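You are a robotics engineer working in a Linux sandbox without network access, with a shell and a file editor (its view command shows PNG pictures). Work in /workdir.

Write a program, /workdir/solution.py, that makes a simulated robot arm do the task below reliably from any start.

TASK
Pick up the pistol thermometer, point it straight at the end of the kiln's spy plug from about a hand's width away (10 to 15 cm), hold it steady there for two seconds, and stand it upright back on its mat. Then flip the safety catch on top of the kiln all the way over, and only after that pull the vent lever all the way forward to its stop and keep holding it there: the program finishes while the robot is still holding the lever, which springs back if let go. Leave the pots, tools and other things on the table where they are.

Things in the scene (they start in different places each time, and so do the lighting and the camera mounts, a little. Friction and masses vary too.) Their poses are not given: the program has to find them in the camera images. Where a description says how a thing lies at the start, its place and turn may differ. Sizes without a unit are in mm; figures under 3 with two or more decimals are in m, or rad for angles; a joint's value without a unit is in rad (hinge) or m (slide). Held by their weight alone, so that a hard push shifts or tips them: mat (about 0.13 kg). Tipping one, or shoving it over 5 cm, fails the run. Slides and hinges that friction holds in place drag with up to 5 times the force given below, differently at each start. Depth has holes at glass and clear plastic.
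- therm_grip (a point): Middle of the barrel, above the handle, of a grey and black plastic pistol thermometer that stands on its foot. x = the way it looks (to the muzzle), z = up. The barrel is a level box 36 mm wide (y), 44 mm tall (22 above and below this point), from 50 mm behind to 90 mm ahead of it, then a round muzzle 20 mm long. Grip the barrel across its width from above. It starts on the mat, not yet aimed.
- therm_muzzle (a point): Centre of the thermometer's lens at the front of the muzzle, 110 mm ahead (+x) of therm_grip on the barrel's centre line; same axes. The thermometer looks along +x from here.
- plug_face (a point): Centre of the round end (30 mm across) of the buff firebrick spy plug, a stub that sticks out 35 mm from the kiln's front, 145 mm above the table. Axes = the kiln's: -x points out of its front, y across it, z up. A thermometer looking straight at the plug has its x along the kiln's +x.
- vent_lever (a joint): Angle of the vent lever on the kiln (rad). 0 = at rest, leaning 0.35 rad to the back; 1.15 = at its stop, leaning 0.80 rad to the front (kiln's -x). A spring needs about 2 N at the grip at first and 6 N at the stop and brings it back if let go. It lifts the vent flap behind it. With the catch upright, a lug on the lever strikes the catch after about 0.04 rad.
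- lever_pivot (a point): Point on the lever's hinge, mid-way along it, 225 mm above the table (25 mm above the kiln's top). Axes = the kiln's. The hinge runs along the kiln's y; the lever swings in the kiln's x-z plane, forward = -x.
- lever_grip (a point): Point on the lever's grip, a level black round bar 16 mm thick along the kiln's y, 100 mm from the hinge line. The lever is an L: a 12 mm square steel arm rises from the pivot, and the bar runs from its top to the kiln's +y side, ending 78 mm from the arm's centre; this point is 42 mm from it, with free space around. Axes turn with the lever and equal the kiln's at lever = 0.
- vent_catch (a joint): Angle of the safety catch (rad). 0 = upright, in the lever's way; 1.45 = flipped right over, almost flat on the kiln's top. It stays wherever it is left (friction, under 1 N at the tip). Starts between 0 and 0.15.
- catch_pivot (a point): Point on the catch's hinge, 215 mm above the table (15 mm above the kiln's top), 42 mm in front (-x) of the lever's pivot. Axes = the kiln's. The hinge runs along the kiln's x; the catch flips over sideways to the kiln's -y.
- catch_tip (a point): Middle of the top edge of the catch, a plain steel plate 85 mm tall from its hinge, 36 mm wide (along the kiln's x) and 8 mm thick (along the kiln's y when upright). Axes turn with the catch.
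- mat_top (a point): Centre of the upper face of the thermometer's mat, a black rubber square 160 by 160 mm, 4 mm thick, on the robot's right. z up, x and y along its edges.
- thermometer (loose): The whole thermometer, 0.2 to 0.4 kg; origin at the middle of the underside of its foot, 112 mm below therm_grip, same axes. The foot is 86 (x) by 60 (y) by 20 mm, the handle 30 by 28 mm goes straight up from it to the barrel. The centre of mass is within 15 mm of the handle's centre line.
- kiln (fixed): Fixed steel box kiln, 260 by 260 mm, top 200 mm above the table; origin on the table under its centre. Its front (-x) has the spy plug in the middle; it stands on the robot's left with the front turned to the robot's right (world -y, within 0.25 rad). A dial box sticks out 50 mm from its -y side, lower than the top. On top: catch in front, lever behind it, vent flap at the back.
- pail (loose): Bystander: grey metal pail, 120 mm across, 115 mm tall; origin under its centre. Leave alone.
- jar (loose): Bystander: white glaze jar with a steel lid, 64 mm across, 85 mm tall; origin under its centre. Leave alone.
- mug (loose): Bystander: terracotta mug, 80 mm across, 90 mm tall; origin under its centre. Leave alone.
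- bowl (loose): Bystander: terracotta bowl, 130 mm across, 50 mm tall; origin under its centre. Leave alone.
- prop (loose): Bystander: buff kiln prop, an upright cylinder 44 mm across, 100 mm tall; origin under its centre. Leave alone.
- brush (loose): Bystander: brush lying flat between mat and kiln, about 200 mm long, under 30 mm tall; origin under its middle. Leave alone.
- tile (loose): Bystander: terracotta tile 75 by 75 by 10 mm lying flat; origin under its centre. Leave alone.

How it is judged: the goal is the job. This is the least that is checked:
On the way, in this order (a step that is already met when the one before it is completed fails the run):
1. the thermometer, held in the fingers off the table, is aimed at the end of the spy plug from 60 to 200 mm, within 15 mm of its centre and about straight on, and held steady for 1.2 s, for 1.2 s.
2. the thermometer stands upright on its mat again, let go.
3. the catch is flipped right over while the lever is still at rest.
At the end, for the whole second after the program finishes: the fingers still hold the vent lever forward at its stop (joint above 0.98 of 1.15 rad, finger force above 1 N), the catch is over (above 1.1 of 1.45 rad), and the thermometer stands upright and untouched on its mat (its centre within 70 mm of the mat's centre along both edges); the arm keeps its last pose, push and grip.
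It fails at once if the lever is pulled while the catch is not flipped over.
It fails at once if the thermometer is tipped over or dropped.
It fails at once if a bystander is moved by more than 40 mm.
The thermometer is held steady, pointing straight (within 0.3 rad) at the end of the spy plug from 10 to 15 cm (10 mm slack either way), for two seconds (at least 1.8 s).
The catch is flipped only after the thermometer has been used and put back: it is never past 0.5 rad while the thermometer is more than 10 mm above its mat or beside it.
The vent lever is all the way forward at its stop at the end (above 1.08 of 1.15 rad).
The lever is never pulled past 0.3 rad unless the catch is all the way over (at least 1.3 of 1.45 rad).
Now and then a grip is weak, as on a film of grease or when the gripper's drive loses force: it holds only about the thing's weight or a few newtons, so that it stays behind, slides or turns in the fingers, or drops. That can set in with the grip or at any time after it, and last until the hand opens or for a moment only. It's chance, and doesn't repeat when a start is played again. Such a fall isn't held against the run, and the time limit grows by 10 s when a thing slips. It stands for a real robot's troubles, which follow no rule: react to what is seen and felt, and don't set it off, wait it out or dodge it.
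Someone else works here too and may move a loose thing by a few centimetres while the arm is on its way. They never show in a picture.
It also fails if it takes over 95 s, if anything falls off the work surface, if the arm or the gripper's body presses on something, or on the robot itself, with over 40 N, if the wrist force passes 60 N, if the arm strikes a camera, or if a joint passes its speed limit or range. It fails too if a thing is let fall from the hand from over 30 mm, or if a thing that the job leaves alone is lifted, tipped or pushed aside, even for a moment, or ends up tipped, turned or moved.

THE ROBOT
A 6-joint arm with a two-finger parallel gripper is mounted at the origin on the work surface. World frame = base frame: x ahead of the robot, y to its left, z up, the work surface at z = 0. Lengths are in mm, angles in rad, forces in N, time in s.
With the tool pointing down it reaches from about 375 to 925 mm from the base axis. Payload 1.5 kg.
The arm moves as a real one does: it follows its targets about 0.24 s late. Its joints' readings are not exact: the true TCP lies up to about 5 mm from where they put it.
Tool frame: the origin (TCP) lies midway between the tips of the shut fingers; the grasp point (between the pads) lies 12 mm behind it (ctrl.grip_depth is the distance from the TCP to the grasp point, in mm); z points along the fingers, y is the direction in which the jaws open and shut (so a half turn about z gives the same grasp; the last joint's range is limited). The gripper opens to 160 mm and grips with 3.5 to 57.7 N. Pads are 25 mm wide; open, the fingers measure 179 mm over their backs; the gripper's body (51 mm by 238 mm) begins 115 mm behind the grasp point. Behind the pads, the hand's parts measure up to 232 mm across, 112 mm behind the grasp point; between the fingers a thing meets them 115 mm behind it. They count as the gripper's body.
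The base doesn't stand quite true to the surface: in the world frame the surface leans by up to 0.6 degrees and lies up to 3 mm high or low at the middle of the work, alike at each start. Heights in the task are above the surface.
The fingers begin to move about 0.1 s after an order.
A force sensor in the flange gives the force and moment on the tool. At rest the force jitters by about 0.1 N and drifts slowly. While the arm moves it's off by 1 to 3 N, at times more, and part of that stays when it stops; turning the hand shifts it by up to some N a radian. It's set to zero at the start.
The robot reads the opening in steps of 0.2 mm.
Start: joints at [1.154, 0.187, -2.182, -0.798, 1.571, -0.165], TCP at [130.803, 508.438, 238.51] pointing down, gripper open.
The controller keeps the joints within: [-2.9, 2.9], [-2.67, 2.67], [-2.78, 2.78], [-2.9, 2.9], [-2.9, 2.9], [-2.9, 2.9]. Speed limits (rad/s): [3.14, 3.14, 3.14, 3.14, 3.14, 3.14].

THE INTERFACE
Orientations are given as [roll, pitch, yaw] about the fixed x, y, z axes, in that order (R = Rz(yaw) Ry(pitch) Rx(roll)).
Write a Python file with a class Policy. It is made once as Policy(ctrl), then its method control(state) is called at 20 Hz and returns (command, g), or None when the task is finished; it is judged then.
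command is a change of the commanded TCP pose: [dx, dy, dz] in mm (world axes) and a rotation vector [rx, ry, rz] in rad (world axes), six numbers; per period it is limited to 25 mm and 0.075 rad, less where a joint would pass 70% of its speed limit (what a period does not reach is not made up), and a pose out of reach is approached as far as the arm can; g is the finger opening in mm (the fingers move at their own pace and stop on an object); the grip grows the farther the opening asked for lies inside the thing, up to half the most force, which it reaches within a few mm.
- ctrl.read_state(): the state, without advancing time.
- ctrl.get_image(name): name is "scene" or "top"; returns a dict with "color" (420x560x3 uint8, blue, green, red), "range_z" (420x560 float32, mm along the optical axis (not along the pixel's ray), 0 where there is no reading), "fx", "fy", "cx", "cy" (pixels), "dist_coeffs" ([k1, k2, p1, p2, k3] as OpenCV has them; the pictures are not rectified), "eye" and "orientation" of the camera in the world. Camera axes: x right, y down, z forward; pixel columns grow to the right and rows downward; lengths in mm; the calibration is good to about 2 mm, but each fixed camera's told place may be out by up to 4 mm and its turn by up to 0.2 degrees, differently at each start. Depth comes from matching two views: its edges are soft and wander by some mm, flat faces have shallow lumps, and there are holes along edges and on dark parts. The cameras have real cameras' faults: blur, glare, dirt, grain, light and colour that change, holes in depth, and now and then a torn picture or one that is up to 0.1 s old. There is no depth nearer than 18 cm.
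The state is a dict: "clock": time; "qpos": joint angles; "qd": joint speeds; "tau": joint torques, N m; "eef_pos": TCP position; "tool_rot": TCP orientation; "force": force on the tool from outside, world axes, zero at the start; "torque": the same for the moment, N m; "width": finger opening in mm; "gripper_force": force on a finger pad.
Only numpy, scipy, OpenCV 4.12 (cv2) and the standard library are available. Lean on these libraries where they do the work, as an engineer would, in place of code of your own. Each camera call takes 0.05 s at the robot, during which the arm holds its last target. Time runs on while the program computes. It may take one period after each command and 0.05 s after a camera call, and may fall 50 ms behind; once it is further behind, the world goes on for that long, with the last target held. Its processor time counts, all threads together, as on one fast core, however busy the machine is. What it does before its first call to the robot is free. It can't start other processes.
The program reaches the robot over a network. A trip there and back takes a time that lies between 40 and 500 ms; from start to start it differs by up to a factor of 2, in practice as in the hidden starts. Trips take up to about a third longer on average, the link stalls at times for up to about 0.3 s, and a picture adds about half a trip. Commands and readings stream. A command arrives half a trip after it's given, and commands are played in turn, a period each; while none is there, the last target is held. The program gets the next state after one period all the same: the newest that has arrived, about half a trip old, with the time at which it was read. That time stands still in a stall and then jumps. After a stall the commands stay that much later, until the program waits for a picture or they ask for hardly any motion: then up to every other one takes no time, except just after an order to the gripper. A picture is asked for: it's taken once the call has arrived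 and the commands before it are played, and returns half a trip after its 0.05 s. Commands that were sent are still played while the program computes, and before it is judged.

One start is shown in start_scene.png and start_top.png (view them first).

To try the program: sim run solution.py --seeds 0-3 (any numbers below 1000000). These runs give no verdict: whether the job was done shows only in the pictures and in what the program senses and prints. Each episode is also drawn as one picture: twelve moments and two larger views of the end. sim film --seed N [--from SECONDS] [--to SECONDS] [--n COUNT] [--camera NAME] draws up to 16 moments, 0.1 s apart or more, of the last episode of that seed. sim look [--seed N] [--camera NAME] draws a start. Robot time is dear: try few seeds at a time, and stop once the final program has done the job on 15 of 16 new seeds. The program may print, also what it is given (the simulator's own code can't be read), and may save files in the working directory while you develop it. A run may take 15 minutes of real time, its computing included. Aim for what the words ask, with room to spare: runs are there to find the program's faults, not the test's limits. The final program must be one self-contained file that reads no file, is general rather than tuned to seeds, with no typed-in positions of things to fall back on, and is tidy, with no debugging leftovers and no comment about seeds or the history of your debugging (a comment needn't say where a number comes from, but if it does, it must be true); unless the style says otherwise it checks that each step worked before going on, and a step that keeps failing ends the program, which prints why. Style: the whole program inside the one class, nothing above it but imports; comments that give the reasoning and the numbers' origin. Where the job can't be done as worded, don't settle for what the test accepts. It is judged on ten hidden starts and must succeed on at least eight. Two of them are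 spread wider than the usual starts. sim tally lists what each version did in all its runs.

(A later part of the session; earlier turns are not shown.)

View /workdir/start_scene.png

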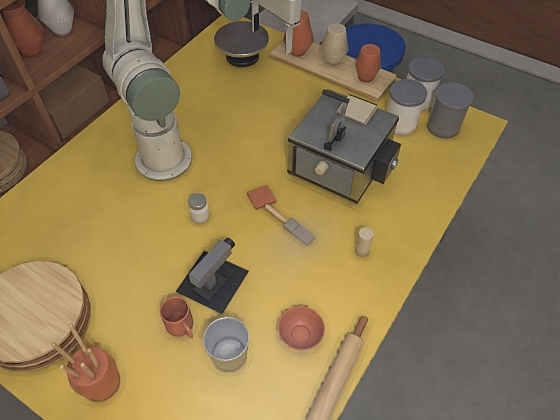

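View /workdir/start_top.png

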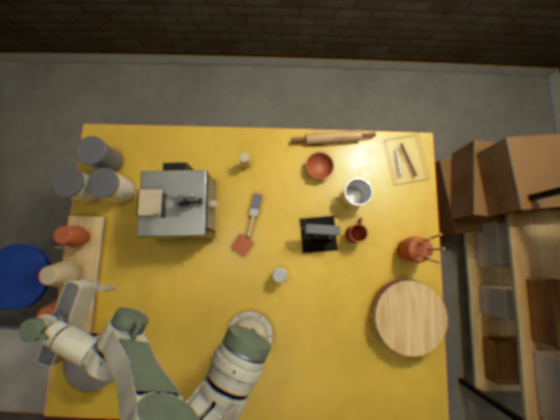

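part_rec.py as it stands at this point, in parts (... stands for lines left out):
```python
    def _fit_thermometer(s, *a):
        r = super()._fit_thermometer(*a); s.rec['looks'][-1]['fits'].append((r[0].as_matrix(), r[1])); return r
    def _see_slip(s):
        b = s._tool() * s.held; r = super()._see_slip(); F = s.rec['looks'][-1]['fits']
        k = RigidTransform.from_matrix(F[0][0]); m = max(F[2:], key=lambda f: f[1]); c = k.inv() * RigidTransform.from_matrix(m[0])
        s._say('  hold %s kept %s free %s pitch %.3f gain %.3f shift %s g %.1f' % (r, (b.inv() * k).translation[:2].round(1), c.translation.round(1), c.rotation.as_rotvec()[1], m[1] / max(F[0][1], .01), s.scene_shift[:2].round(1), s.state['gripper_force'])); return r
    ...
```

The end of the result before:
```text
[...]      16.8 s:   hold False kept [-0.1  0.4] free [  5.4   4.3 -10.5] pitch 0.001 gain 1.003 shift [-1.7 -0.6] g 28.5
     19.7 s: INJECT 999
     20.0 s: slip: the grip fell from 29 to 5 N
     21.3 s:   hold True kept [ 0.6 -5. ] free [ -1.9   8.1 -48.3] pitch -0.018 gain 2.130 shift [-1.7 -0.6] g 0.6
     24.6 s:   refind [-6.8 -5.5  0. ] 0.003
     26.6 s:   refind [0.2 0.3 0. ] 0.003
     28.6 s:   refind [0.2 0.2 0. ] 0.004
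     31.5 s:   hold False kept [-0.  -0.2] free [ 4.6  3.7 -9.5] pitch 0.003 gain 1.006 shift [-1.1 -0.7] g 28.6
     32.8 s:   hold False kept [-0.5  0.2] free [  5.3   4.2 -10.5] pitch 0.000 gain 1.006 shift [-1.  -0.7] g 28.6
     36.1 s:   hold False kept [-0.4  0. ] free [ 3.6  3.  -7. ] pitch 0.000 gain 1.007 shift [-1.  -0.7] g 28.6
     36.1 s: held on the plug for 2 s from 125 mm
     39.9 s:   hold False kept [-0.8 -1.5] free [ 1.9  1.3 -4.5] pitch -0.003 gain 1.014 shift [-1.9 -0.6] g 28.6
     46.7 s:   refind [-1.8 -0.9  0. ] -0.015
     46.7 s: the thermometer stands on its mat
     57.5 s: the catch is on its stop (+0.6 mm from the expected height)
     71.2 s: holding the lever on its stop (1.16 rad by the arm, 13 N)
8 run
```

```bash
cd /workdir; cat > part_stop.py <<'E'


_Rec = Policy
class Policy(_Rec):
    def _check_hold(s):
        h = s.held
        for i in range(3): s._see_slip(); s.held = h
        raise s.Failed('test over')
E
bash go.sh 25 part_stop.py; python3 tr.py 24 11 16 3; python3 lk.py 22 25; mv a.png b.png; python3 - <<'E'
from lk import *
o=[]
for s,t in ((21,46.8),(21,21.5),(25,13.9),(22,58.4),(22,41.8),(1,18.9)):
    l=min(looks(s),key=lambda l:abs(l['st']['clock']-t)); p,v=setup(l); T=RT.from_matrix(l['fits'][1 if l['by']=='_locate' else 0][0])
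    o.append(crop(p,v,T.translation,[(T,TE,(0,255,0))],45,420))
    r=T.apply(np.linspace((-42,0,22),(82,0,22),32)); px,d=p._project(v,r); print(s,(p._sample(v.depth.astype('f'),px,0)-d).round(), p._hidden(v,r,p._tool(),p._hand_boxes(),4)*1)
    v.color=hm(np.nan_to_num(v.points),np.nan_to_num(v.depth)).astype('f'); o.append(crop(p,v,T.translation,[(T,TE,(255,255,255))],45,420))
sheet(o,4)
E
```

View /workdir/b.png

View /workdir/a.png

```text
seed 25: ran (17.75 s, 2.23 s of it while the program computed)
  peaks (forces smoothed over 0.04 s; joint_speed as a share of its limit): {'wrist_N': 4.03, 'joint_speed': 0.33}
  printed:
      8.8 s:   refind [0.1 0.  0. ] 0.005
     10.9 s:   refind [-0.1  0.2  0. ] 0.013
     13.9 s:   hold True kept [ 0.3 -1.2] free [-1.6  2.1 -9.3] pitch -0.376 gain 1.089 shift [-1.6  3.1] g 28.7
     13.9 s:   hold True kept [ 0.2 -1.4] free [-1.4  2.1 -9.4] pitch -0.362 gain 1.101 shift [-1.6  3.1] g 28.7
     13.9 s:   hold True kept [ 0.3 -1.4] free [  4.2   4.5 -21.3] pitch -0.462 gain 1.094 shift [-1.6  3.1] g 28.7
     13.9 s: giving up: test over
seed 25 drawn, picture: /workdir/pics/film_35_25.png
1 run
11.23 [ 504.1 -284.6   98.1] [0. 0. 0.] F [0. 0. 0.] [0. 0. 0.] g 24 w 109.9 gf 0.0
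11.38 [ 504.1 -284.6   98.1] [0. 0. 0.] F [-0.   0.   0.4] [-0.01 -0.01  0.01] g 24 w 105.6 gf 0.0
11.53 [ 504.1 -284.7   98.1] [-0.  -0.1 -0. ] F [-0.5 -0.1  0.6] [ 0.   -0.02  0.01] g 24 w 78.1 gf 0.0
11.68 [ 504.  -284.7   98.1] [-0.  -0.1 -0. ] F [-0.3  0.   0.3] [-0.   -0.01 -0.  ] g 24 w 47.7 gf 0.0
11.83 [ 504.5 -284.7   98.4] [ 0.4 -0.   0.3] F [ 0.7 -0.2 -0.3] [ 0.03 -0.02  0.  ] g 24 w 36.1 gf 28.6
12.35 [ 504.1 -284.7   98.2] [ 0.  -0.  -1.6] F [-0.3 -0.1  0.4] [-0.05 -0.02 -0.02] g 24 w 35.9 gf 5.6
12.50 [ 504.1 -284.7   98.2] [ 0.  -0.  -1.6] F [-0.3 -0.2  0.1] [-0.06 -0.02 -0.02] g 24 w 35.9 gf 5.6
12.65 [ 504.  -284.4   98.3] [-0.1  0.2 -1.4] F [ 0.4 -0.5 -0.3] [-0.05 -0.24  0.05] g 24 w 35.9 gf 5.6
12.80 [ 504.  -284.5   99.1] [-0.1  0.2 -0.4] F [ 0.6 -0.6 -1.1] [-0.02 -0.17 -0.  ] g 24 w 35.9 gf 5.6
13.47 [ 504.  -284.7   99.7] [-0.1 -0.   0.7] F [ 0.2 -0.7 -0.9] [ 0.   -0.14  0.01] g 24 w 35.9 gf 5.6
13.62 [ 504.  -284.7   99.7] [-0.1 -0.   1.3] F [-0.2 -0.5 -0.6] [ 0.   -0.13  0.02] g 24 w 35.9 gf 5.6
13.78 [ 504.1 -284.8   99.6] [ 0.  -0.1  1.9] F [-0.   0.3  0.2] [-0.   -0.05 -0.02] g 24 w 35.9 gf 5.6
13.93 [ 504.  -284.9   98.8] [-0.1 -0.2  1.7] F [-0.9 -0.2  0.4] [-0.04 -0.05 -0.01] g 24 w 35.9 gf 5.6
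14.07 [ 504.  -284.9   98. ] [-0.1 -0.2  1.4] F [-0.   0.2  0.6] [-0.04 -0.08 -0.01] g 24 w 35.9 gf 5.6
14.22 [ 503.9 -284.8   97.4] [-0.1 -0.2  1.4] F [-0.1  0.   0. ] [-0.05 -0.06 -0.01] g 24 w 35.9 gf 5.6
14.38 [ 503.9 -284.8   96.7] [-0.1 -0.1  1.3] F [-0.1  0.1  0.3] [-0.05 -0.07 -0.01] g 24 w 35.9 gf 5.6
14.53 [ 503.9 -284.7   96.1] [-0.1 -0.1  1.3] F [-0.4  0.1  0.3] [-0.04 -0.07 -0.  ] g 24 w 35.9 gf 5.6
14.68 [ 503.9 -284.7   95.5] [-0.1 -0.   1.3] F [-0.   0.2  0.1] [-0.05 -0.06 -0.02] g 24 w 35.9 gf 5.6
14.82 [ 503.9 -284.7   94.9] [-0.1 -0.   1.3] F [-0.2  0.1  0.5] [-0.04 -0.05 -0.01] g 24 w 35.9 gf 5.6
14.97 [ 503.9 -284.7   94.3] [-0.1 -0.   1.2] F [0.2 0.2 0.5] [-0.03 -0.05 -0.01] g 24 w 35.9 gf 5.6
15.12 [ 503.9 -284.7   93.7] [-0.1  0.   1.2] F [ 0.7 -0.2  0.7] [-0.04 -0.06 -0.02] g 24 w 35.9 gf 5.6
15.28 [ 503.9 -284.7   93.1] [-0.1  0.   1.2] F [0.3 0.2 0.9] [-0.03 -0.08  0.  ] g 24 w 35.9 gf 5.6
15.43 [ 503.9 -284.6   92.5] [-0.1  0.   1.2] F [0.2 0.3 0.4] [-0.04 -0.08  0.01] g 24 w 35.9 gf 5.6
15.57 [ 503.9 -284.7   91.9] [-0.1  0.   1.2] F [-0.3 -0.   0.4] [-0.03 -0.02 -0.02] g 24 w 35.9 gf 5.6
15.72 [ 503.9 -284.7   91.4] [-0.1 -0.   1.2] F [-0.1 -0.   0.3] [-0.03  0.01 -0.02] g 24 w 35.9 gf 5.6
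15.88 [ 503.9 -284.7   90.8] [-0.1 -0.   0. ] F [-0.6 -0.1  0.4] [-0.02  0.02 -0.03] g 24 w 35.9 gf 5.6
21 [  26.   24.   29.   30.   17.   22.   26.   31.   15.   17.   10.   28.
    7.   15.   10.    9.   13.    7.    2.    5.    3.   -2.   -5.  -10.
  -12.  -30.   nan -115. -132. -145. -150. -168.] [0 0 0 0 0 0 0 0 0 0 0 0 0 0 0 0 0 0 0 0 0 1 1 1 1 1 1 1 1 1 1 1]
21 [   5.    7.   11.   13.   12.    8.    8.   10.   10.   10.   12.   10.
    9.    9.    6.    6.    7.    7.   10.    7.   10.    8.   -2.   -7.
  -21.  -35.  -28.  -46.  -43.  -84. -108. -126.] [0 0 0 0 0 0 0 0 0 0 0 0 0 0 0 0 0 0 0 0 0 0 0 0 1 1 1 1 1 1 1 1]
25 [  1.   0.  -2.   3.   5.   0.   4.   4.   2.   3.  -0.   7.   1.   4.
   4.   1.  -2.   4.   1.  -4.   2.   4.   0.  -5.   1.  -1.  -8.  -3.
 -15. -25. -52. -85.] [0 0 0 0 0 0 0 0 0 0 0 0 0 0 0 0 0 0 0 0 0 0 0 0 1 1 1 1 1 1 1 1]
22 [ 13.   8.   1.   2.   5.   5.   8.   2.   8.  10.   9.   8.  11.  12.
  10.  12.  11.   9.  16.  10.  10.  11.  11.  12.   0.   0.  -0. -27.
 -39. -42. -69. -83.] [0 0 0 0 0 0 0 0 0 0 0 0 0 0 0 0 0 0 0 0 1 1 1 1 1 1 1 1 1 1 1 1]
22 [153. 157. 153. 149. 157. 156. 158. 166. 158. 169. 168. 164. 159. 165.
 165. 167. 163. 164. 171. 168. 165. 171. 171. 166. 146. 137. 146. 123.
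 137.  nan  nan  nan] [0 0 0 0 0 0 0 0 0 0 0 0 0 0 0 0 0 0 0 0 0 0 0 0 0 0 0 0 0 0 1 1]
1 [  4.   5.  13.   7.  12.  10.   4.   7.   5.   8.   9.   8.   9.  10.
   6.   6.   5.   4.   8.   5.   3.   5.   4.  -1.   4.  -1.  -4.  -1.
  -1.   7.   0. -11.] [0 0 0 0 0 0 0 0 0 0 0 0 0 0 0 0 0 0 0 0 0 0 0 0 0 0 0 0 0 1 1 1]
```

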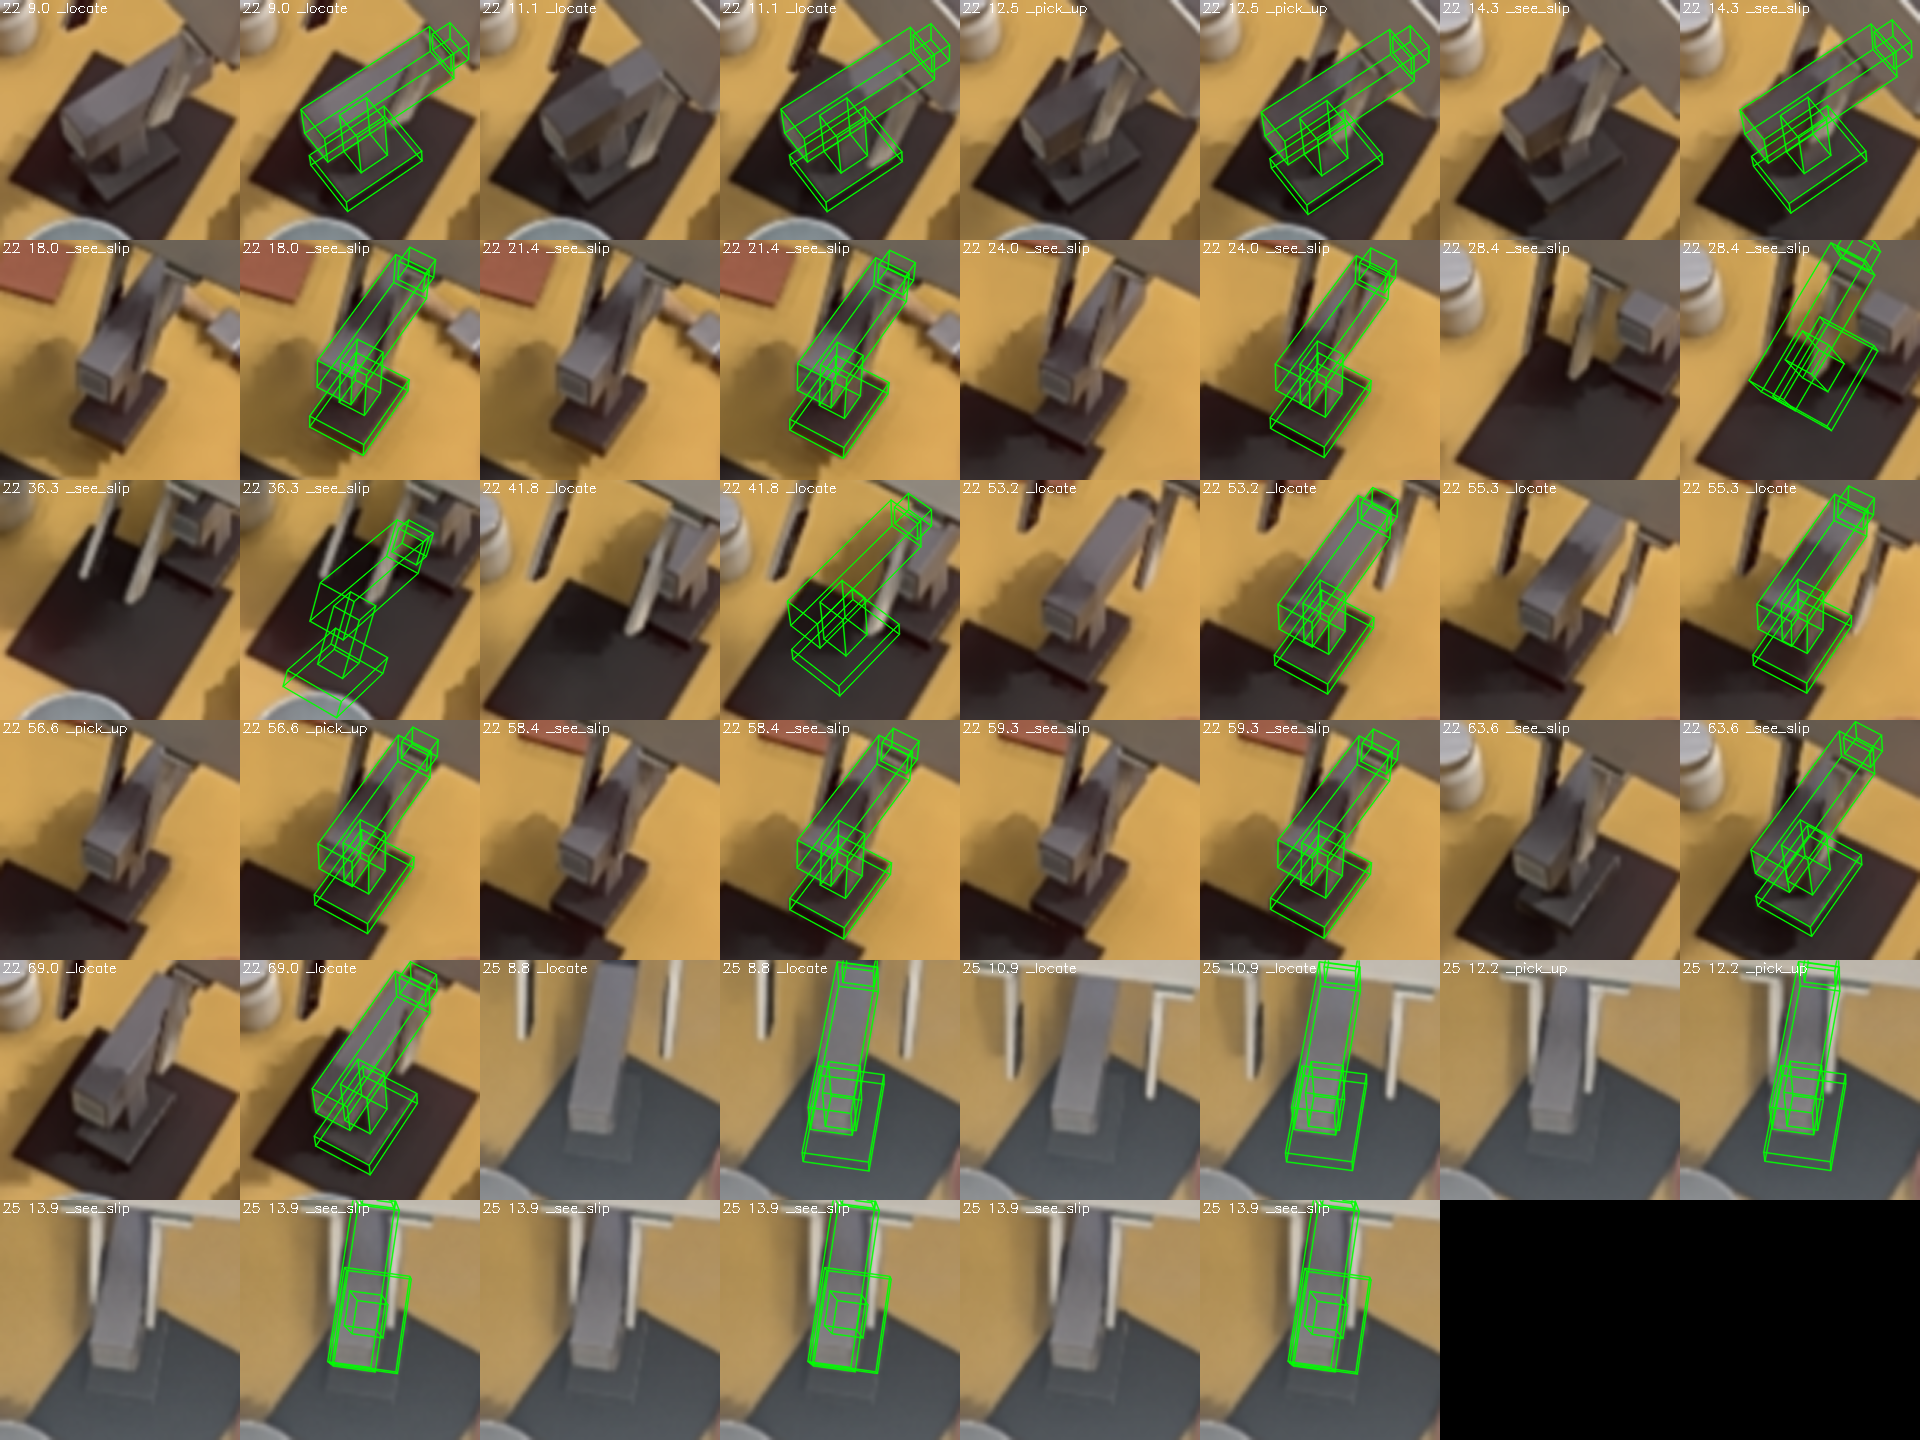

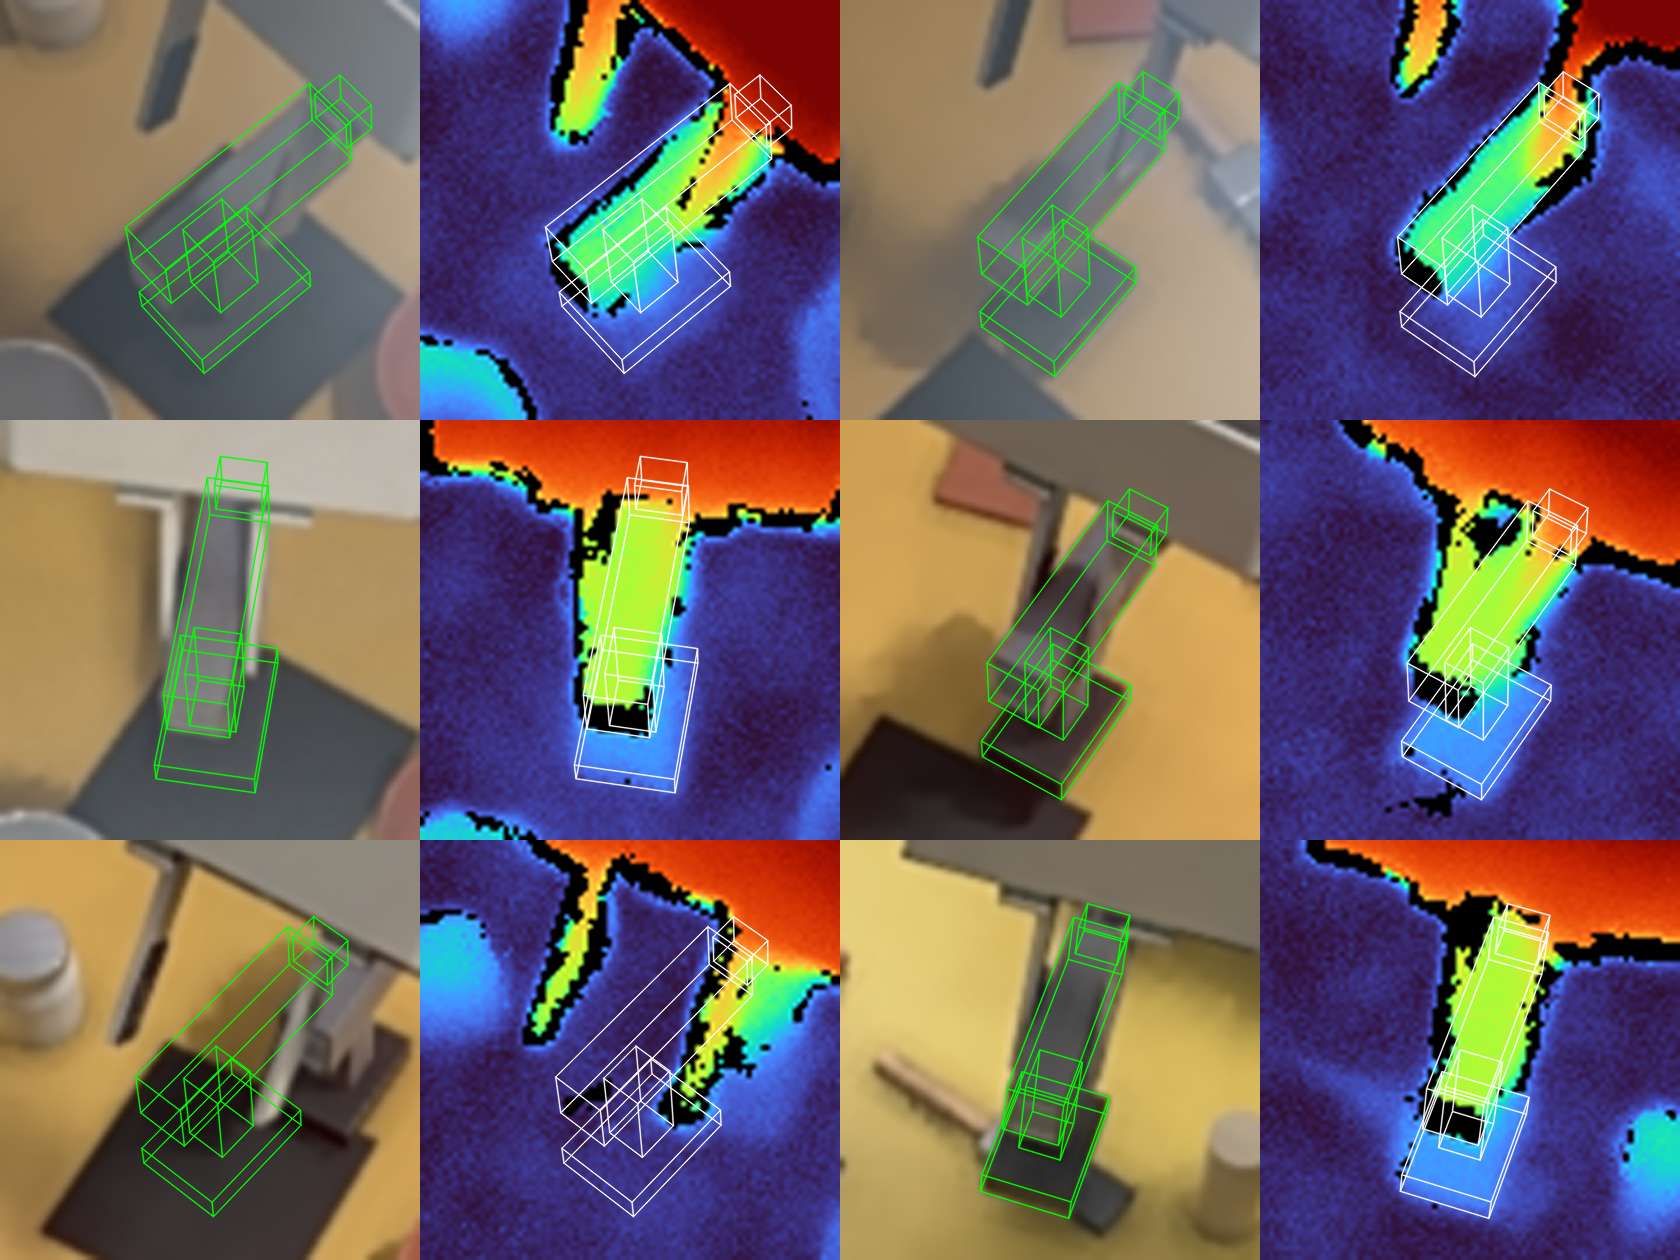

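```bash
cd /workdir; python3 - <<'E'
import pickle,glob,numpy as np
from scipy.spatial.transform import Rotation as R
A=[]
for f in sorted(glob.glob('data/run*/st')):
    S=pickle.load(open(f,'rb')); q=np.array([s['qpos'] for s in S]); p=np.array([s['eef_pos'] for s in S]); z=R.from_euler('xyz',[s['tool_rot'] for s in S]).as_matrix()[:,:,2]
    A.append(np.c_[q,p,z])
A=np.vstack(A); q,p,z=A[:,:6],A[:,6:9],A[:,9:]
print(q.min(0).round(2),q.max(0).round(2))
n=np.c_[-np.sin(q[:,0]),np.cos(q[:,0]),0*q[:,0]]
c=np.linalg.lstsq(np.c_[(z*n).sum(1),np.ones(len(n))],(p*n).sum(1),rcond=None)[0]; print(c)
w=p-c[0]*z; r=np.hypot(*w[:,:2].T); i=q[:,2].argmin(); print(p[i],w[i],r[i],r.min())
E
python3 - <<'E'
from ed import *
s=load()
# depth in the fit
s=rep(s,"def _fit_edges(self, view, guess, edges, spans, solid=()):","def _fit_edges(self, view, guess, edges, spans, solid=(), faces=()):")
s=rep(s,'''        the square root keeps a few glaring edges from outvoting the rest.
''','''        the square root keeps a few glaring edges from outvoting the rest. `solid` are the model's own
        boxes, which hide some of its edges. `faces` are points on its surface: depth that disagrees
        with them takes up to half the strength away, which rules out false fits in a hazy picture.
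''')
s=rep(s,'''        placed = guess.apply(points)
        pixels, depth = self._project(view, placed)
        nearest = cv2.erode(np.nan_to_num(view.depth, nan=1e4).astype(np.float32), np.ones((5, 5)))
        seen = self._sample(nearest, pixels, cv2.INTER_NEAREST) > depth - 170  # else the arm is in front
        seen &= ~self._hidden(view, placed, self._tool(), self._hand_boxes(), 4)
        if solid:
            seen &= ~self._hidden(view, placed, guess, solid, -0.5)
''','''        pixels, _ = self._project(view, guess.apply(points))
        seen = self._visible(view, guess, points, solid)
        if len(faces):
            faces = faces[self._visible(view, guess, faces, solid)]
''')
s=rep(s,'''            spots = self._project(view, points @ matrices[:, :3, :3].transpose(0, 2, 1) + matrices[:, None, :3, 3])[0]
            du, dv = (self._sample(slope, spots) for slope in view.slopes)
            return -np.sqrt(np.linalg.norm(du * line[:, 1:] - dv * line[:, :1], axis=-1)).mean(-1)
''','''            turns, shifts = matrices[:, :3, :3].transpose(0, 2, 1), matrices[:, None, :3, 3]
            spots, _ = self._project(view, points @ turns + shifts)
            du, dv = (self._sample(slope, spots) for slope in view.slopes)
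            strength = np.sqrt(np.linalg.norm(du * line[:, 1:] - dv * line[:, :1], axis=-1)).mean(-1)
            if len(faces):
                error = self._depth_error(view, faces @ turns + shifts)
                # A hole, or something well in front, says little either way.
                strength *= 1 - 0.5 * np.where(error > -45, np.minimum((error / 25) ** 2, 1), 0.3).mean(-1)
            return -strength
''')
s=rep(s,'''    def _fit_edges(''','''    def _visible(self, view, pose, points, solid):
        """Which of a model's points are hidden neither by the arm, nor the hand, nor the model itself."""
        points = pose.apply(points)
        pixels, depth = self._project(view, points)
        seen = self._sample(view.nearest, pixels, cv2.INTER_NEAREST) > depth - 170  # more than the model is tall
        seen &= ~self._hidden(view, points, self._tool(), self._hand_boxes(), 4)
        return seen & ~self._hidden(view, points, pose, solid, -0.5) if solid else seen

    def _depth_error(self, view, points):
        """Measured less expected depth. Soft depth was seen to put the narrow barrel about 6 mm too far."""
        pixels, depth = self._project(view, points)
        return self._sample(view.depth, pixels) - depth - 6

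    def _fit_edges(''')
s=rep(s,"depth = depth * (pixels @ gain)\n","depth = (depth * (pixels @ gain)).astype(np.float32)\n")
s=rep(s,"            projection=matrix @ turn.T,\n","            projection=matrix @ turn.T, nearest=cv2.erode(np.nan_to_num(depth, nan=1e4), np.ones((5, 5))),\n")
s=rep(s,"spans, self.THERM)","spans, self.THERM, self.RIDGE)")
s=rep(s,"    STANDING_Z =","    RIDGE = np.linspace((-42, 0, 22), (82, 0, 22), 32)  # along the barrel's top, where depth is best\n    STANDING_Z =")
s=method(s,'_best_standing','''
    def _best_standing(self, view, guesses):
        """Fit each guess; of the fits whose barrel the depth confirms, return the sharpest, or None."""
        fits = []
        for guess in guesses:
            pose, _ = self._fit_thermometer(view, guess, (30, 14, 0, 0, 0, 0.15))
            off_mat = self.mat is not None and self._off_centre(pose) > 80
            pose, strength = self._fit_thermometer(view, self._raised(pose, -4 * off_mat), (6, 6, 0, 0, 0, 0.04))
            if off_mat:  # after a fall it may stand aslant on the brush or the tile
                aslant, _ = self._fit_thermometer(view, self._raised(pose, 10), (15, 15, 12, 0.25, 0.25, 0.1))
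                aslant, better = self._fit_thermometer(view, aslant, (4, 4, 4, 0.06, 0.06, 0.04))
                if better > 1.08 * strength:
                    pose, strength = aslant, better
            error = self._depth_error(view, pose.apply(self.RIDGE))
            error = error[(error > -45) & self._visible(view, pose, self.RIDGE, ())]
            if len(error) >= 4 and np.mean(abs(error) < 20) > 0.7:
                fits.append((strength, pose))
        return max(fits, key=lambda fit: fit[0])[1] if fits else None
''')
s=method(s,'_barrel_level','''
    def _barrel_level(self, view):
        """Pixels at the height of the standing barrel's top, which is 23 mm over the tallest bystander."""
        height = view.points[..., 2] - (self.STANDING_Z + 22)
        taller = ndimage.binary_dilation(height > 30, iterations=3)  # their flanks pass through that height
        mask = self._in_workspace(view.points) & (height > -16) & (height < 22) & ~taller
        if mask.any():
            mask[mask] = self._box_distance(self.kiln.inv().apply(view.points[mask]), self.KILN) > 20
        return mask
''')
s=method(s,'_survey','''
    def _survey(self):
        """Find kiln, mat and bystanders; returns the thermometer's pose."""
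        for _ in range(self.TRIES):
            views = [self._look("scene"), self._look("top")]
            kiln = self._find_kiln(views)
            if kiln and self._near(kiln["scene"], kiln["top"], 25, 0.07):  # about twice the worst seen
                self.kiln = kiln["scene"]
                therm = self._find_thermometer(views)
                if therm is not None:
                    break
        else:
            raise self.Failed("cannot make out the " + ("kiln" if self.kiln is None else "thermometer"))
        self.mat = self._find_mat(views[0], therm)
        for view in views:
            self._note_obstacles(view, therm)
        # The two cameras' mounting errors are independent, so go by the middle between them.
        self._shift_scene((kiln["top"].translation - kiln["scene"].translation) / 2)
        return self._pose(self.scene_shift) * therm
''')
s=method(s,'_see_slip','''
    def _see_slip(self):
        """Whether a picture shows the thermometer elsewhere than it was gripped; sets self.held to match.

        Between flat pads gravity can only slide it down and pitch it, by at most the 0.3 rad that
        brings its centre of mass under the pads. A sound grip is more exact than the camera, so it is
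        trusted unless a moved pose fits clearly better (by chance they were seen to gain up to 4 %).
        A sideways offset is again the camera's error against the arm.
        """
        view, believed = self._look("scene"), self._tool() * self.gripped
        kept, kept_strength = self._fit_thermometer(view, believed, (3, 5, 0, 0, 0, 0))
        rough, _ = self._fit_thermometer(view, self._raised(believed, -20), (20, 3, 24, 0, 0.25, 0))
        moved, strength = max((self._fit_thermometer(view, guess, (3, 2, 8, 0, 0.1, 0)) for guess in (kept, rough)),
                              key=lambda fit: fit[1])
        slipped = strength > 1.06 * kept_strength and not self._near(moved, kept, 5, 0.04)
        self.held = self._tool().inv() * moved if slipped else self.gripped
        if not slipped:
            across = believed.inv().apply(kept.translation)[1]
            self._shift_scene(-0.6 * across * self._axis(believed, 1))  # in part, to average over the looks
        self._note_obstacles(view, moved)
        return slipped
''')
s=rep(s,"        self.held = None  # the thermometer's pose in the tool's frame\n","        self.gripped = self.held = None  # the thermometer in the tool's frame: as gripped, and as last seen\n")
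s=rep(s,"        self.held = self.held * self._pose((along, 0, 0))","        self.gripped = self.held = self.held * self._pose((along, 0, 0))")
s=rep(s,'''        self.held = self.target.inv() * seen
        yield from self._fingers(24)
        self.squeeze = self.state["gripper_force"]
''','''        self.gripped = self.held = self.target.inv() * seen
        yield from self._fingers(24)
        yield from self._wait(0.1)
        self.squeeze = np.median([state["gripper_force"] for state in self.recent])
''')
s=rep(s,'''            yield from self._travel(self._raised(grasp, 75))
            seen = yield from self._locate(therm)
''','''            just_seen = self._near(self._raised(grasp, 75), self.target, 60, 0.6)
            yield from self._travel(self._raised(grasp, 75))
            seen = therm if just_seen else (yield from self._locate(therm))
''')
s=rep(s,'''        if not self._grips(36):
            raise self.Slipped("the thermometer has left''','''        if not self._holds():
            raise self.Slipped("the thermometer has left''')
s=rep(s,'''    def _check_feel(''','''    def _holds(self):
        return self._grips(36) and max(state["gripper_force"] for state in self.recent) > 1

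    def _check_feel(''')
s=method(s,'_bring_to_rest','''
    def _bring_to_rest(self):
        """After a slip, see that something bears the thermometer before the hand opens."""
        for _ in range(self.TRIES):
            yield from self._settle()
            if not self._holds():
                return
            self._see_slip()
            z = (self.target * self.held).translation[2]
            slid = (self.target * self.gripped).translation[2] - z
            weak = self.state["gripper_force"] < self.squeeze - 1
            if z < self.STANDING_Z + 6 or (slid > 10 and weak):  # down already, or it would not last the way
                yield from self._touch_down(max(z - self.STANDING_Z, 0) + 6)
                return
            if (yield from self._touch_down(4)):  # it has come down on something, such as the brush
                return
            self.squeeze = self.state["gripper_force"]
            try:
                yield from self._set_on_mat()
                return
            except self.Slipped as reason:
                self._say(f"slip: {reason}")
        raise self.Failed("cannot set the thermometer down")
''')
s=rep(s,'''        self._see_slip()
        yield from self._move(self._raised(spot, 7) * self.held.inv(), 60)
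''','''        gap = 10 if self._see_slip() or not self.square else 5  # the camera knows its height less well
        yield from self._move(self._raised(spot, gap) * self.held.inv(), 60)
''')
s=rep(s,"self._touch_down(22)","self._touch_down(gap + 12)")
s=rep(s,"        self.squeeze = 0.0","        self.square = False  # whether it stood flat when it was gripped\n        self.squeeze = 0.0")
s=rep(s,"        self.gripped = self.held = self.target.inv() * seen\n","""        self.gripped = self.held = self.target.inv() * seen
        # Across the mat's edge it may lean by up to 0.09 rad: too little to see, too much to aim with.
        self.square = self._axis(seen, 2)[2] > 0.99999 and not 65 < self._off_centre(seen) < 125
""")
s=rep(s,"                if not aimed:\n","                if self.square and not aimed:\n")
s=rep(s,'''        if self._off_centre(therm) > 110:  # on the bare table
            therm, _ = self._fit_thermometer(view, self._raised(therm, -4), (6, 6, 0, 0, 0, 0.03))
''','')
s=rep(s,"        guesses = [guess for guess in self._barrel_guesses","        expected = self._upright(expected.translation, self.STANDING_Z, self._yaw(expected))\n        guesses = [guess for guess in self._barrel_guesses")
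s=rep(s,"self._locate(self._upright(left.translation, self.STANDING_Z, self._yaw(left)))","self._locate(left)")
s=rep(s,"    def _shift_scene(self, shift):\n",'''    def _shift_scene(self, shift):
        """Correct the scene camera's place in the table's plane, and with it what it has found."""
        shift = shift * (1, 1, 0)
''')
s=s.replace("arc to 11 mm short","arc to 8 mm short").replace("self._catch_pose(1.28 * s)","self._catch_pose(1.33 * s)")
s=s.replace("self._lever_pose(0.04 + s)","self._lever_pose(0.04 + 1.04 * s)").replace("self._lever_pose(1.04 + 0.3 * s)","self._lever_pose(1.08 + 0.3 * s)").replace("from 11 mm short of the stop to at most 19 mm past it.","from 7 mm short of the stop to at most 23 mm past it; the loaded arm trails by some mm.")
s=s.replace("(26, 119, -120)","(26, 119, -117)")
save(s)
r=open('part_rec.py').read().replace("b = s._tool() * s.held;","b = s._tool() * s.gripped;"); open('part_rec.py','w').write(r)
E
cat > off.py <<'E'
from lk import *
from multiprocessing import Pool
def job(s):
    out=[];rng=np.random.default_rng(s); L=looks(s); G=None
    for l in L:
        if l['name']=='top' or not l['fits']: continue
        p,v=setup(l); t=l['st']['clock']
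        if l['by']=='_pick_up': G=None
        if l['by']=='_see_slip':
            if G is None: G=p.held
            p.gripped=G; F=[]; f=p._fit_thermometer
            p._fit_thermometer=lambda *a:(F.append(f(*a)),F[-1])[1]
            r=p._see_slip(); m=max(F[2:],key=lambda f:f[1]); c=F[0][0].inv()*m[0]; g=m[1]/F[0][1]
            det=[]
            if not r:
                for z,a in((0,.06),(0,-.06),(0,.12),(0,-.12),(8,0),(15,0)):
                    p.scene_shift=l['shift']; p.gripped=G*p._pose((0,0,z),(0,a,0)); det.append(int(p._see_slip()))
            out.append('H %d %.1f %s %.3f %s %.2f %s'%(s,t,r,g,c.translation.round(),c.rotation.as_rotvec()[1],det))
        if l['by']=='_locate':
            T=RT.from_matrix(max(l['fits'],key=lambda f:f[1])[0]); e=[]
            for k in range(4):
                a=rng.uniform(0,7); r=p._refind_thermometer(v,T*p._pose(np.array([np.cos(a),np.sin(a),0])*40*(k>0),(0,0,rng.uniform(-.3,.3)*(k>0))))
                e.append(None if r is None else (round(float(np.linalg.norm((T.inv()*r).translation))),round(float((T.inv()*r).rotation.magnitude()),2)))
            out.append('L %d %.1f z%d %s'%(s,t,l['st']['eef_pos'][2],'ok' if all(x and x[0]<5 and x[1]<.05 for x in e) else e))
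    return out
if __name__=='__main__':
    o=sum(Pool(4).map(job,[int(a) for a in sys.argv[1:]]),[])
    print('\n'.join([x for x in o if x[0]=='H']+[x for x in o if x[0]=='L' and x[-2:]!='ok'])); print(sum(x[-2:]=='ok' for x in o),'ok')
E
OMP_NUM_THREADS=1 OPENBLAS_NUM_THREADS=1 python3 off.py 0 1 2 3 4 5 6 7 20 21 22 23 24 25 26 27
```

```text
[-0.67 -0.18 -2.57 -2.03  0.94 -1.31] [ 1.15  1.03 -1.32 -0.12  1.99  2.05]
[275.17  86.33]
[ 434.74255585 -167.25346982  117.13217455] [437.11845035 -60.08232166 370.56309024] 441.22831392723805 438.612301245102
H 0 13.6 False 1.060 [-2. -4.  6.] -0.04 [1, 0, 1, 1, 0, 1]
H 0 15.2 False 1.013 [-2. -1.  1.] -0.02 [1, 0, 1, 1, 1, 1]
H 0 18.5 False 1.020 [-1. -0. -1.] -0.02 [1, 0, 1, 1, 1, 1]
H 0 20.8 True 1.060 [-3. -4.  6.] -0.02 []
H 1 14.3 False 1.035 [-3. -2.  4.] -0.03 [1, 0, 1, 1, 0, 1]
H 1 18.9 False 1.016 [-1.  0. -0.] -0.03 [1, 0, 1, 1, 1, 1]
H 1 22.4 False 1.013 [ 0.  0. -1.] -0.03 [1, 0, 1, 1, 1, 1]
H 1 27.3 False 1.038 [-3. -0.  2.] -0.05 [1, 0, 1, 0, 1, 1]
H 2 13.9 False 1.014 [-0. -1.  3.] 0.01 [0, 1, 1, 1, 0, 1]
H 2 18.4 False 1.037 [-3. -3.  5.] -0.01 [1, 1, 1, 1, 0, 1]
H 2 21.8 False 1.043 [-3. -3.  6.] -0.01 [1, 1, 1, 1, 0, 1]
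H 2 26.5 False 1.011 [-1. -0.  1.] -0.01 [1, 0, 1, 1, 1, 1]
H 3 14.3 True 1.060 [-3. -3.  6.] -0.02 []
H 3 17.8 False 1.006 [-1. -1.  2.] 0.00 [1, 1, 1, 1, 0, 1]
H 3 21.3 False 1.007 [-0. -1.  2.] 0.01 [1, 0, 1, 1, 0, 1]
H 3 25.0 False 1.029 [-1.  0.  2.] -0.05 [1, 0, 1, 0, 1, 1]
H 4 14.1 True 1.063 [-3. -3.  7.] 0.00 []
H 4 17.8 False 1.036 [-2. -3.  5.] -0.00 [1, 1, 1, 1, 0, 1]
H 4 21.3 False 1.014 [-1. -1.  2.] -0.01 [1, 1, 1, 1, 1, 1]
H 4 25.3 True 1.072 [-3. -3.  7.] 0.01 []
H 5 14.0 False 1.019 [-0. -1.  1.] -0.03 [1, 0, 1, 1, 1, 1]
H 5 17.8 False 0.997 [-1. -1.  2.] -0.01 [0, 1, 1, 1, 1, 1]
H 5 21.2 False 0.998 [-1. -0.  1.] -0.01 [0, 1, 1, 1, 1, 1]
H 5 25.8 False 1.059 [-3. -2.  6.] -0.01 [1, 1, 1, 1, 0, 1]
H 6 13.6 False 1.025 [-2. -1.  3.] -0.01 [1, 1, 1, 1, 0, 1]
H 6 16.3 False 1.009 [-1. -1.  2.] 0.01 [1, 1, 1, 1, 0, 1]
H 6 19.8 False 1.025 [-2. -2.  4.] 0.01 [1, 1, 1, 1, 0, 1]
H 6 22.4 False 1.003 [-0. -0.  1.] 0.00 [1, 0, 1, 0, 1, 1]
H 7 13.8 False 1.052 [-2. -2.  6.] -0.00 [1, 1, 1, 1, 0, 1]
H 7 17.2 False 1.008 [-2. -1.  3.] -0.00 [1, 1, 1, 1, 0, 1]
H 7 20.7 False 1.020 [-3. -2.  4.] -0.01 [1, 1, 1, 1, 0, 1]
H 7 24.6 False 1.044 [-2. -2.  5.] -0.00 [1, 1, 1, 1, 0, 1]
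H 20 13.9 False 1.027 [-1. -1.  3.] -0.02 [1, 0, 1, 1, 0, 1]
H 20 19.0 False 0.993 [-0. -0.  0.] -0.01 [1, 0, 1, 1, 1, 1]
H 20 22.4 False 1.009 [ 1.  1. -2.] -0.01 [1, 1, 1, 1, 1, 1]
H 20 24.5 True 2.820 [  5.  -7. -34.] -0.00 []
H 20 35.7 False 1.022 [-3. -2.  5.] -0.00 [1, 1, 1, 1, 0, 1]
H 20 40.4 False 1.057 [-2. -3.  6.] -0.00 [1, 1, 1, 1, 0, 1]
H 21 14.0 False 1.030 [-2. -2.  4.] -0.02 [1, 1, 1, 1, 0, 1]
H 21 17.4 True 2.959 [ -5.   0. -37.] -0.02 []
H 21 28.9 False 1.030 [-2. -2.  5.] 0.01 [1, 1, 1, 1, 0, 1]
H 21 31.9 False 1.026 [-2. -2.  4.] -0.00 [1, 1, 1, 1, 0, 1]
H 21 35.4 False 1.018 [-3. -3.  5.] -0.00 [1, 1, 1, 1, 0, 1]
H 21 40.7 False 1.014 [-1. -1.  2.] 0.01 [1, 0, 1, 1, 0, 1]
H 22 14.3 False 1.020 [-1. -1.  3.] -0.02 [1, 0, 1, 1, 0, 1]
H 22 18.0 False 1.010 [-2. -1.  2.] -0.01 [1, 1, 1, 1, 1, 1]
H 22 21.4 False 1.004 [-0.  0.  0.] -0.01 [1, 1, 1, 1, 1, 1]
H 22 24.0 True 2.141 [ 16.  -5. -33.] 0.02 []
H 22 28.4 True 1.406 [3. 1. 8.] -0.28 []
H 22 36.3 True 1.441 [ 27.   2. -26.] 0.31 []
H 22 58.4 True 1.090 [ 6.  1. -2.] 0.05 []
H 22 59.3 True 1.089 [ 5. -0. -2.] 0.05 []
H 22 63.6 False 1.000 [-0. -1.  1.] 0.03 [0, 0, 1, 1, 1, 1]
H 23 13.4 False 1.018 [-0. -1.  3.] 0.01 [1, 0, 1, 1, 0, 1]
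H 23 25.0 True 1.971 [ -7.  -3. -31.] -0.08 []
H 23 25.9 True 2.377 [ -3.  -3. -29.] -0.01 []
H 23 38.5 False 1.046 [-1. -2.  4.] -0.03 [1, 0, 1, 1, 0, 1]
H 23 43.3 False 1.038 [-3. -2.  4.] -0.01 [1, 1, 1, 1, 0, 1]
H 23 46.8 False 1.047 [-4. -3.  7.] -0.01 [1, 1, 1, 1, 0, 1]
H 23 51.8 False 1.032 [-4. -1.  4.] -0.05 [1, 0, 1, 1, 0, 1]
H 24 12.8 True 1.081 [-1. -2.  6.] -0.04 []
H 24 24.3 True 2.285 [ -4.  -8. -20.] -0.04 []
H 24 35.9 False 1.032 [-1. -2.  5.] -0.00 [1, 0, 1, 1, 0, 1]
H 24 39.7 False 1.018 [-1. -1.  3.] 0.01 [1, 0, 1, 1, 0, 1]
H 24 43.1 False 1.018 [-1. -1.  3.] 0.01 [1, 1, 1, 1, 0, 1]
H 24 47.2 False 1.042 [-2. -2.  4.] -0.01 [1, 0, 1, 1, 0, 1]
H 25 13.9 False 1.054 [-1.  0.  4.] -0.06 [1, 0, 1, 1, 0, 1]
H 25 13.9 False 1.050 [-0.  1.  3.] -0.06 [1, 0, 1, 1, 0, 1]
H 25 13.9 False 1.060 [-1. -0.  3.] -0.06 [1, 0, 1, 1, 0, 1]
H 26 13.8 False 1.008 [-1. -1.  2.] -0.01 [1, 0, 1, 1, 0, 1]
H 26 17.5 False 1.026 [-3. -1.  3.] -0.01 [1, 0, 1, 1, 0, 1]
H 26 20.9 False 1.011 [-2. -1.  3.] -0.02 [1, 0, 1, 1, 0, 1]
H 26 23.3 False 1.053 [-3. -2.  5.] -0.01 [1, 1, 1, 1, 0, 1]
H 26 27.6 True 1.063 [-0. -0.  5.] -0.05 []
H 27 13.6 False 1.020 [-1. -2.  4.] 0.00 [1, 1, 1, 1, 0, 1]
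H 27 16.8 False 1.003 [-1. -1.  2.] -0.01 [1, 1, 1, 1, 0, 1]
H 27 21.3 True 2.858 [ -4.  -1. -38.] -0.02 []
H 27 31.5 False 1.035 [-3. -3.  6.] -0.01 [1, 1, 1, 1, 0, 1]
H 27 32.8 False 1.034 [-2. -2.  5.] 0.00 [1, 1, 1, 1, 0, 1]
H 27 36.1 False 1.037 [-3. -3.  5.] -0.01 [1, 1, 1, 1, 0, 1]
H 27 39.9 False 1.041 [-2. -2.  5.] -0.00 [1, 1, 1, 1, 0, 1]
L 0 8.8 z173 [(0, 0.0), (2, 0.1), None, (13, 0.19)]
L 0 26.6 z172 [(0, 0.0), None, (34, 0.05), (21, 0.05)]
L 2 8.9 z173 [(0, 0.0), (8, 0.35), (24, 0.05), None]
L 2 10.9 z98 [(0, 0.01), (22, 0.28), (29, 0.01), (29, 0.01)]
L 2 32.5 z172 [(0, 0.0), (4, 0.0), (7, 0.13), (31, 0.02)]
L 5 9.1 z172 [(0, 0.0), (5, 0.18), (1, 0.04), (5, 0.08)]
L 5 31.8 z171 [(0, 0.01), (2, 0.08), (2, 0.08), (2, 0.08)]
L 6 28.3 z172 [(0, 0.01), (1, 0.05), (1, 0.05), (1, 0.05)]
L 7 30.6 z172 [(0, 0.01), (1, 0.07), (1, 0.07), (1, 0.07)]
L 20 28.4 z202 [(5, 0.0), (4, 0.01), (4, 0.0), (5, 0.01)]
L 20 30.5 z169 [(5, 0.0), (8, 0.01), (5, 0.01), (5, 0.01)]
L 20 32.6 z90 [(5, 0.0), (5, 0.0), (5, 0.0), (5, 0.0)]
L 21 21.5 z203 [(5, 0.0), (5, 0.01), (2, 0.01), (2, 0.02)]
L 21 23.6 z169 [(5, 0.0), (3, 0.0), (3, 0.0), (5, 0.0)]
L 21 25.8 z94 [(5, 0.01), (5, 0.01), (5, 0.01), (5, 0.01)]
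L 21 46.8 z172 [(4, 0.06), (46, 0.11), (46, 0.11), (46, 0.11)]
L 22 9.0 z173 [(1, 0.02), (2, 0.12), (32, 0.08), (32, 0.08)]
L 22 41.8 z158 [None, None, None, None]
L 22 53.2 z173 [(5, 0.0), (5, 0.0), (7, 0.08), (5, 0.0)]
L 22 55.3 z98 [(5, 0.01), (14, 0.16), (5, 0.07), (6, 0.07)]
L 23 8.9 z173 [(0, 0.0), (18, 0.05), (18, 0.05), (18, 0.05)]
L 23 17.0 z173 [(18, 0.17), (22, 0.01), (4, 0.03), (17, 0.12)]
L 23 18.6 z173 [(0, 0.01), (2, 0.02), (17, 0.13), (17, 0.13)]
L 23 20.6 z98 [(1, 0.02), (15, 0.05), (15, 0.05), (15, 0.05)]
L 23 31.3 z197 [(1, 0.01), (1, 0.01), None, None]
L 23 33.1 z173 [(0, 0.01), (16, 0.07), (16, 0.07), (16, 0.07)]
L 23 35.3 z98 [(1, 0.02), (15, 0.05), (15, 0.05), (15, 0.05)]
L 23 58.0 z172 [(0, 0.01), (8, 0.24), (3, 0.01), (3, 0.05)]
L 24 8.7 z173 [(0, 0.0), (40, 0.12), (9, 0.13), (34, 0.06)]
L 24 18.1 z165 [(0, 0.01), (4, 0.01), None, (17, 0.12)]
L 24 19.5 z172 [(0, 0.0), (12, 0.35), (6, 0.03), (4, 0.0)]
L 24 21.5 z98 [(0, 0.02), (16, 0.05), None, (10, 0.28)]
L 24 29.5 z192 [(0, 0.0), None, (39, 0.01), (32, 0.0)]
L 24 31.1 z173 [(0, 0.0), (40, 0.17), None, (19, 0.34)]
L 24 33.0 z98 [(1, 0.01), None, None, None]
L 27 26.6 z169 [(4, 0.0), (5, 0.0), (5, 0.0), (5, 0.0)]
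L 27 28.6 z90 [(5, 0.01), (0, 0.02), (5, 0.01), (0, 0.05)]
34 ok
```

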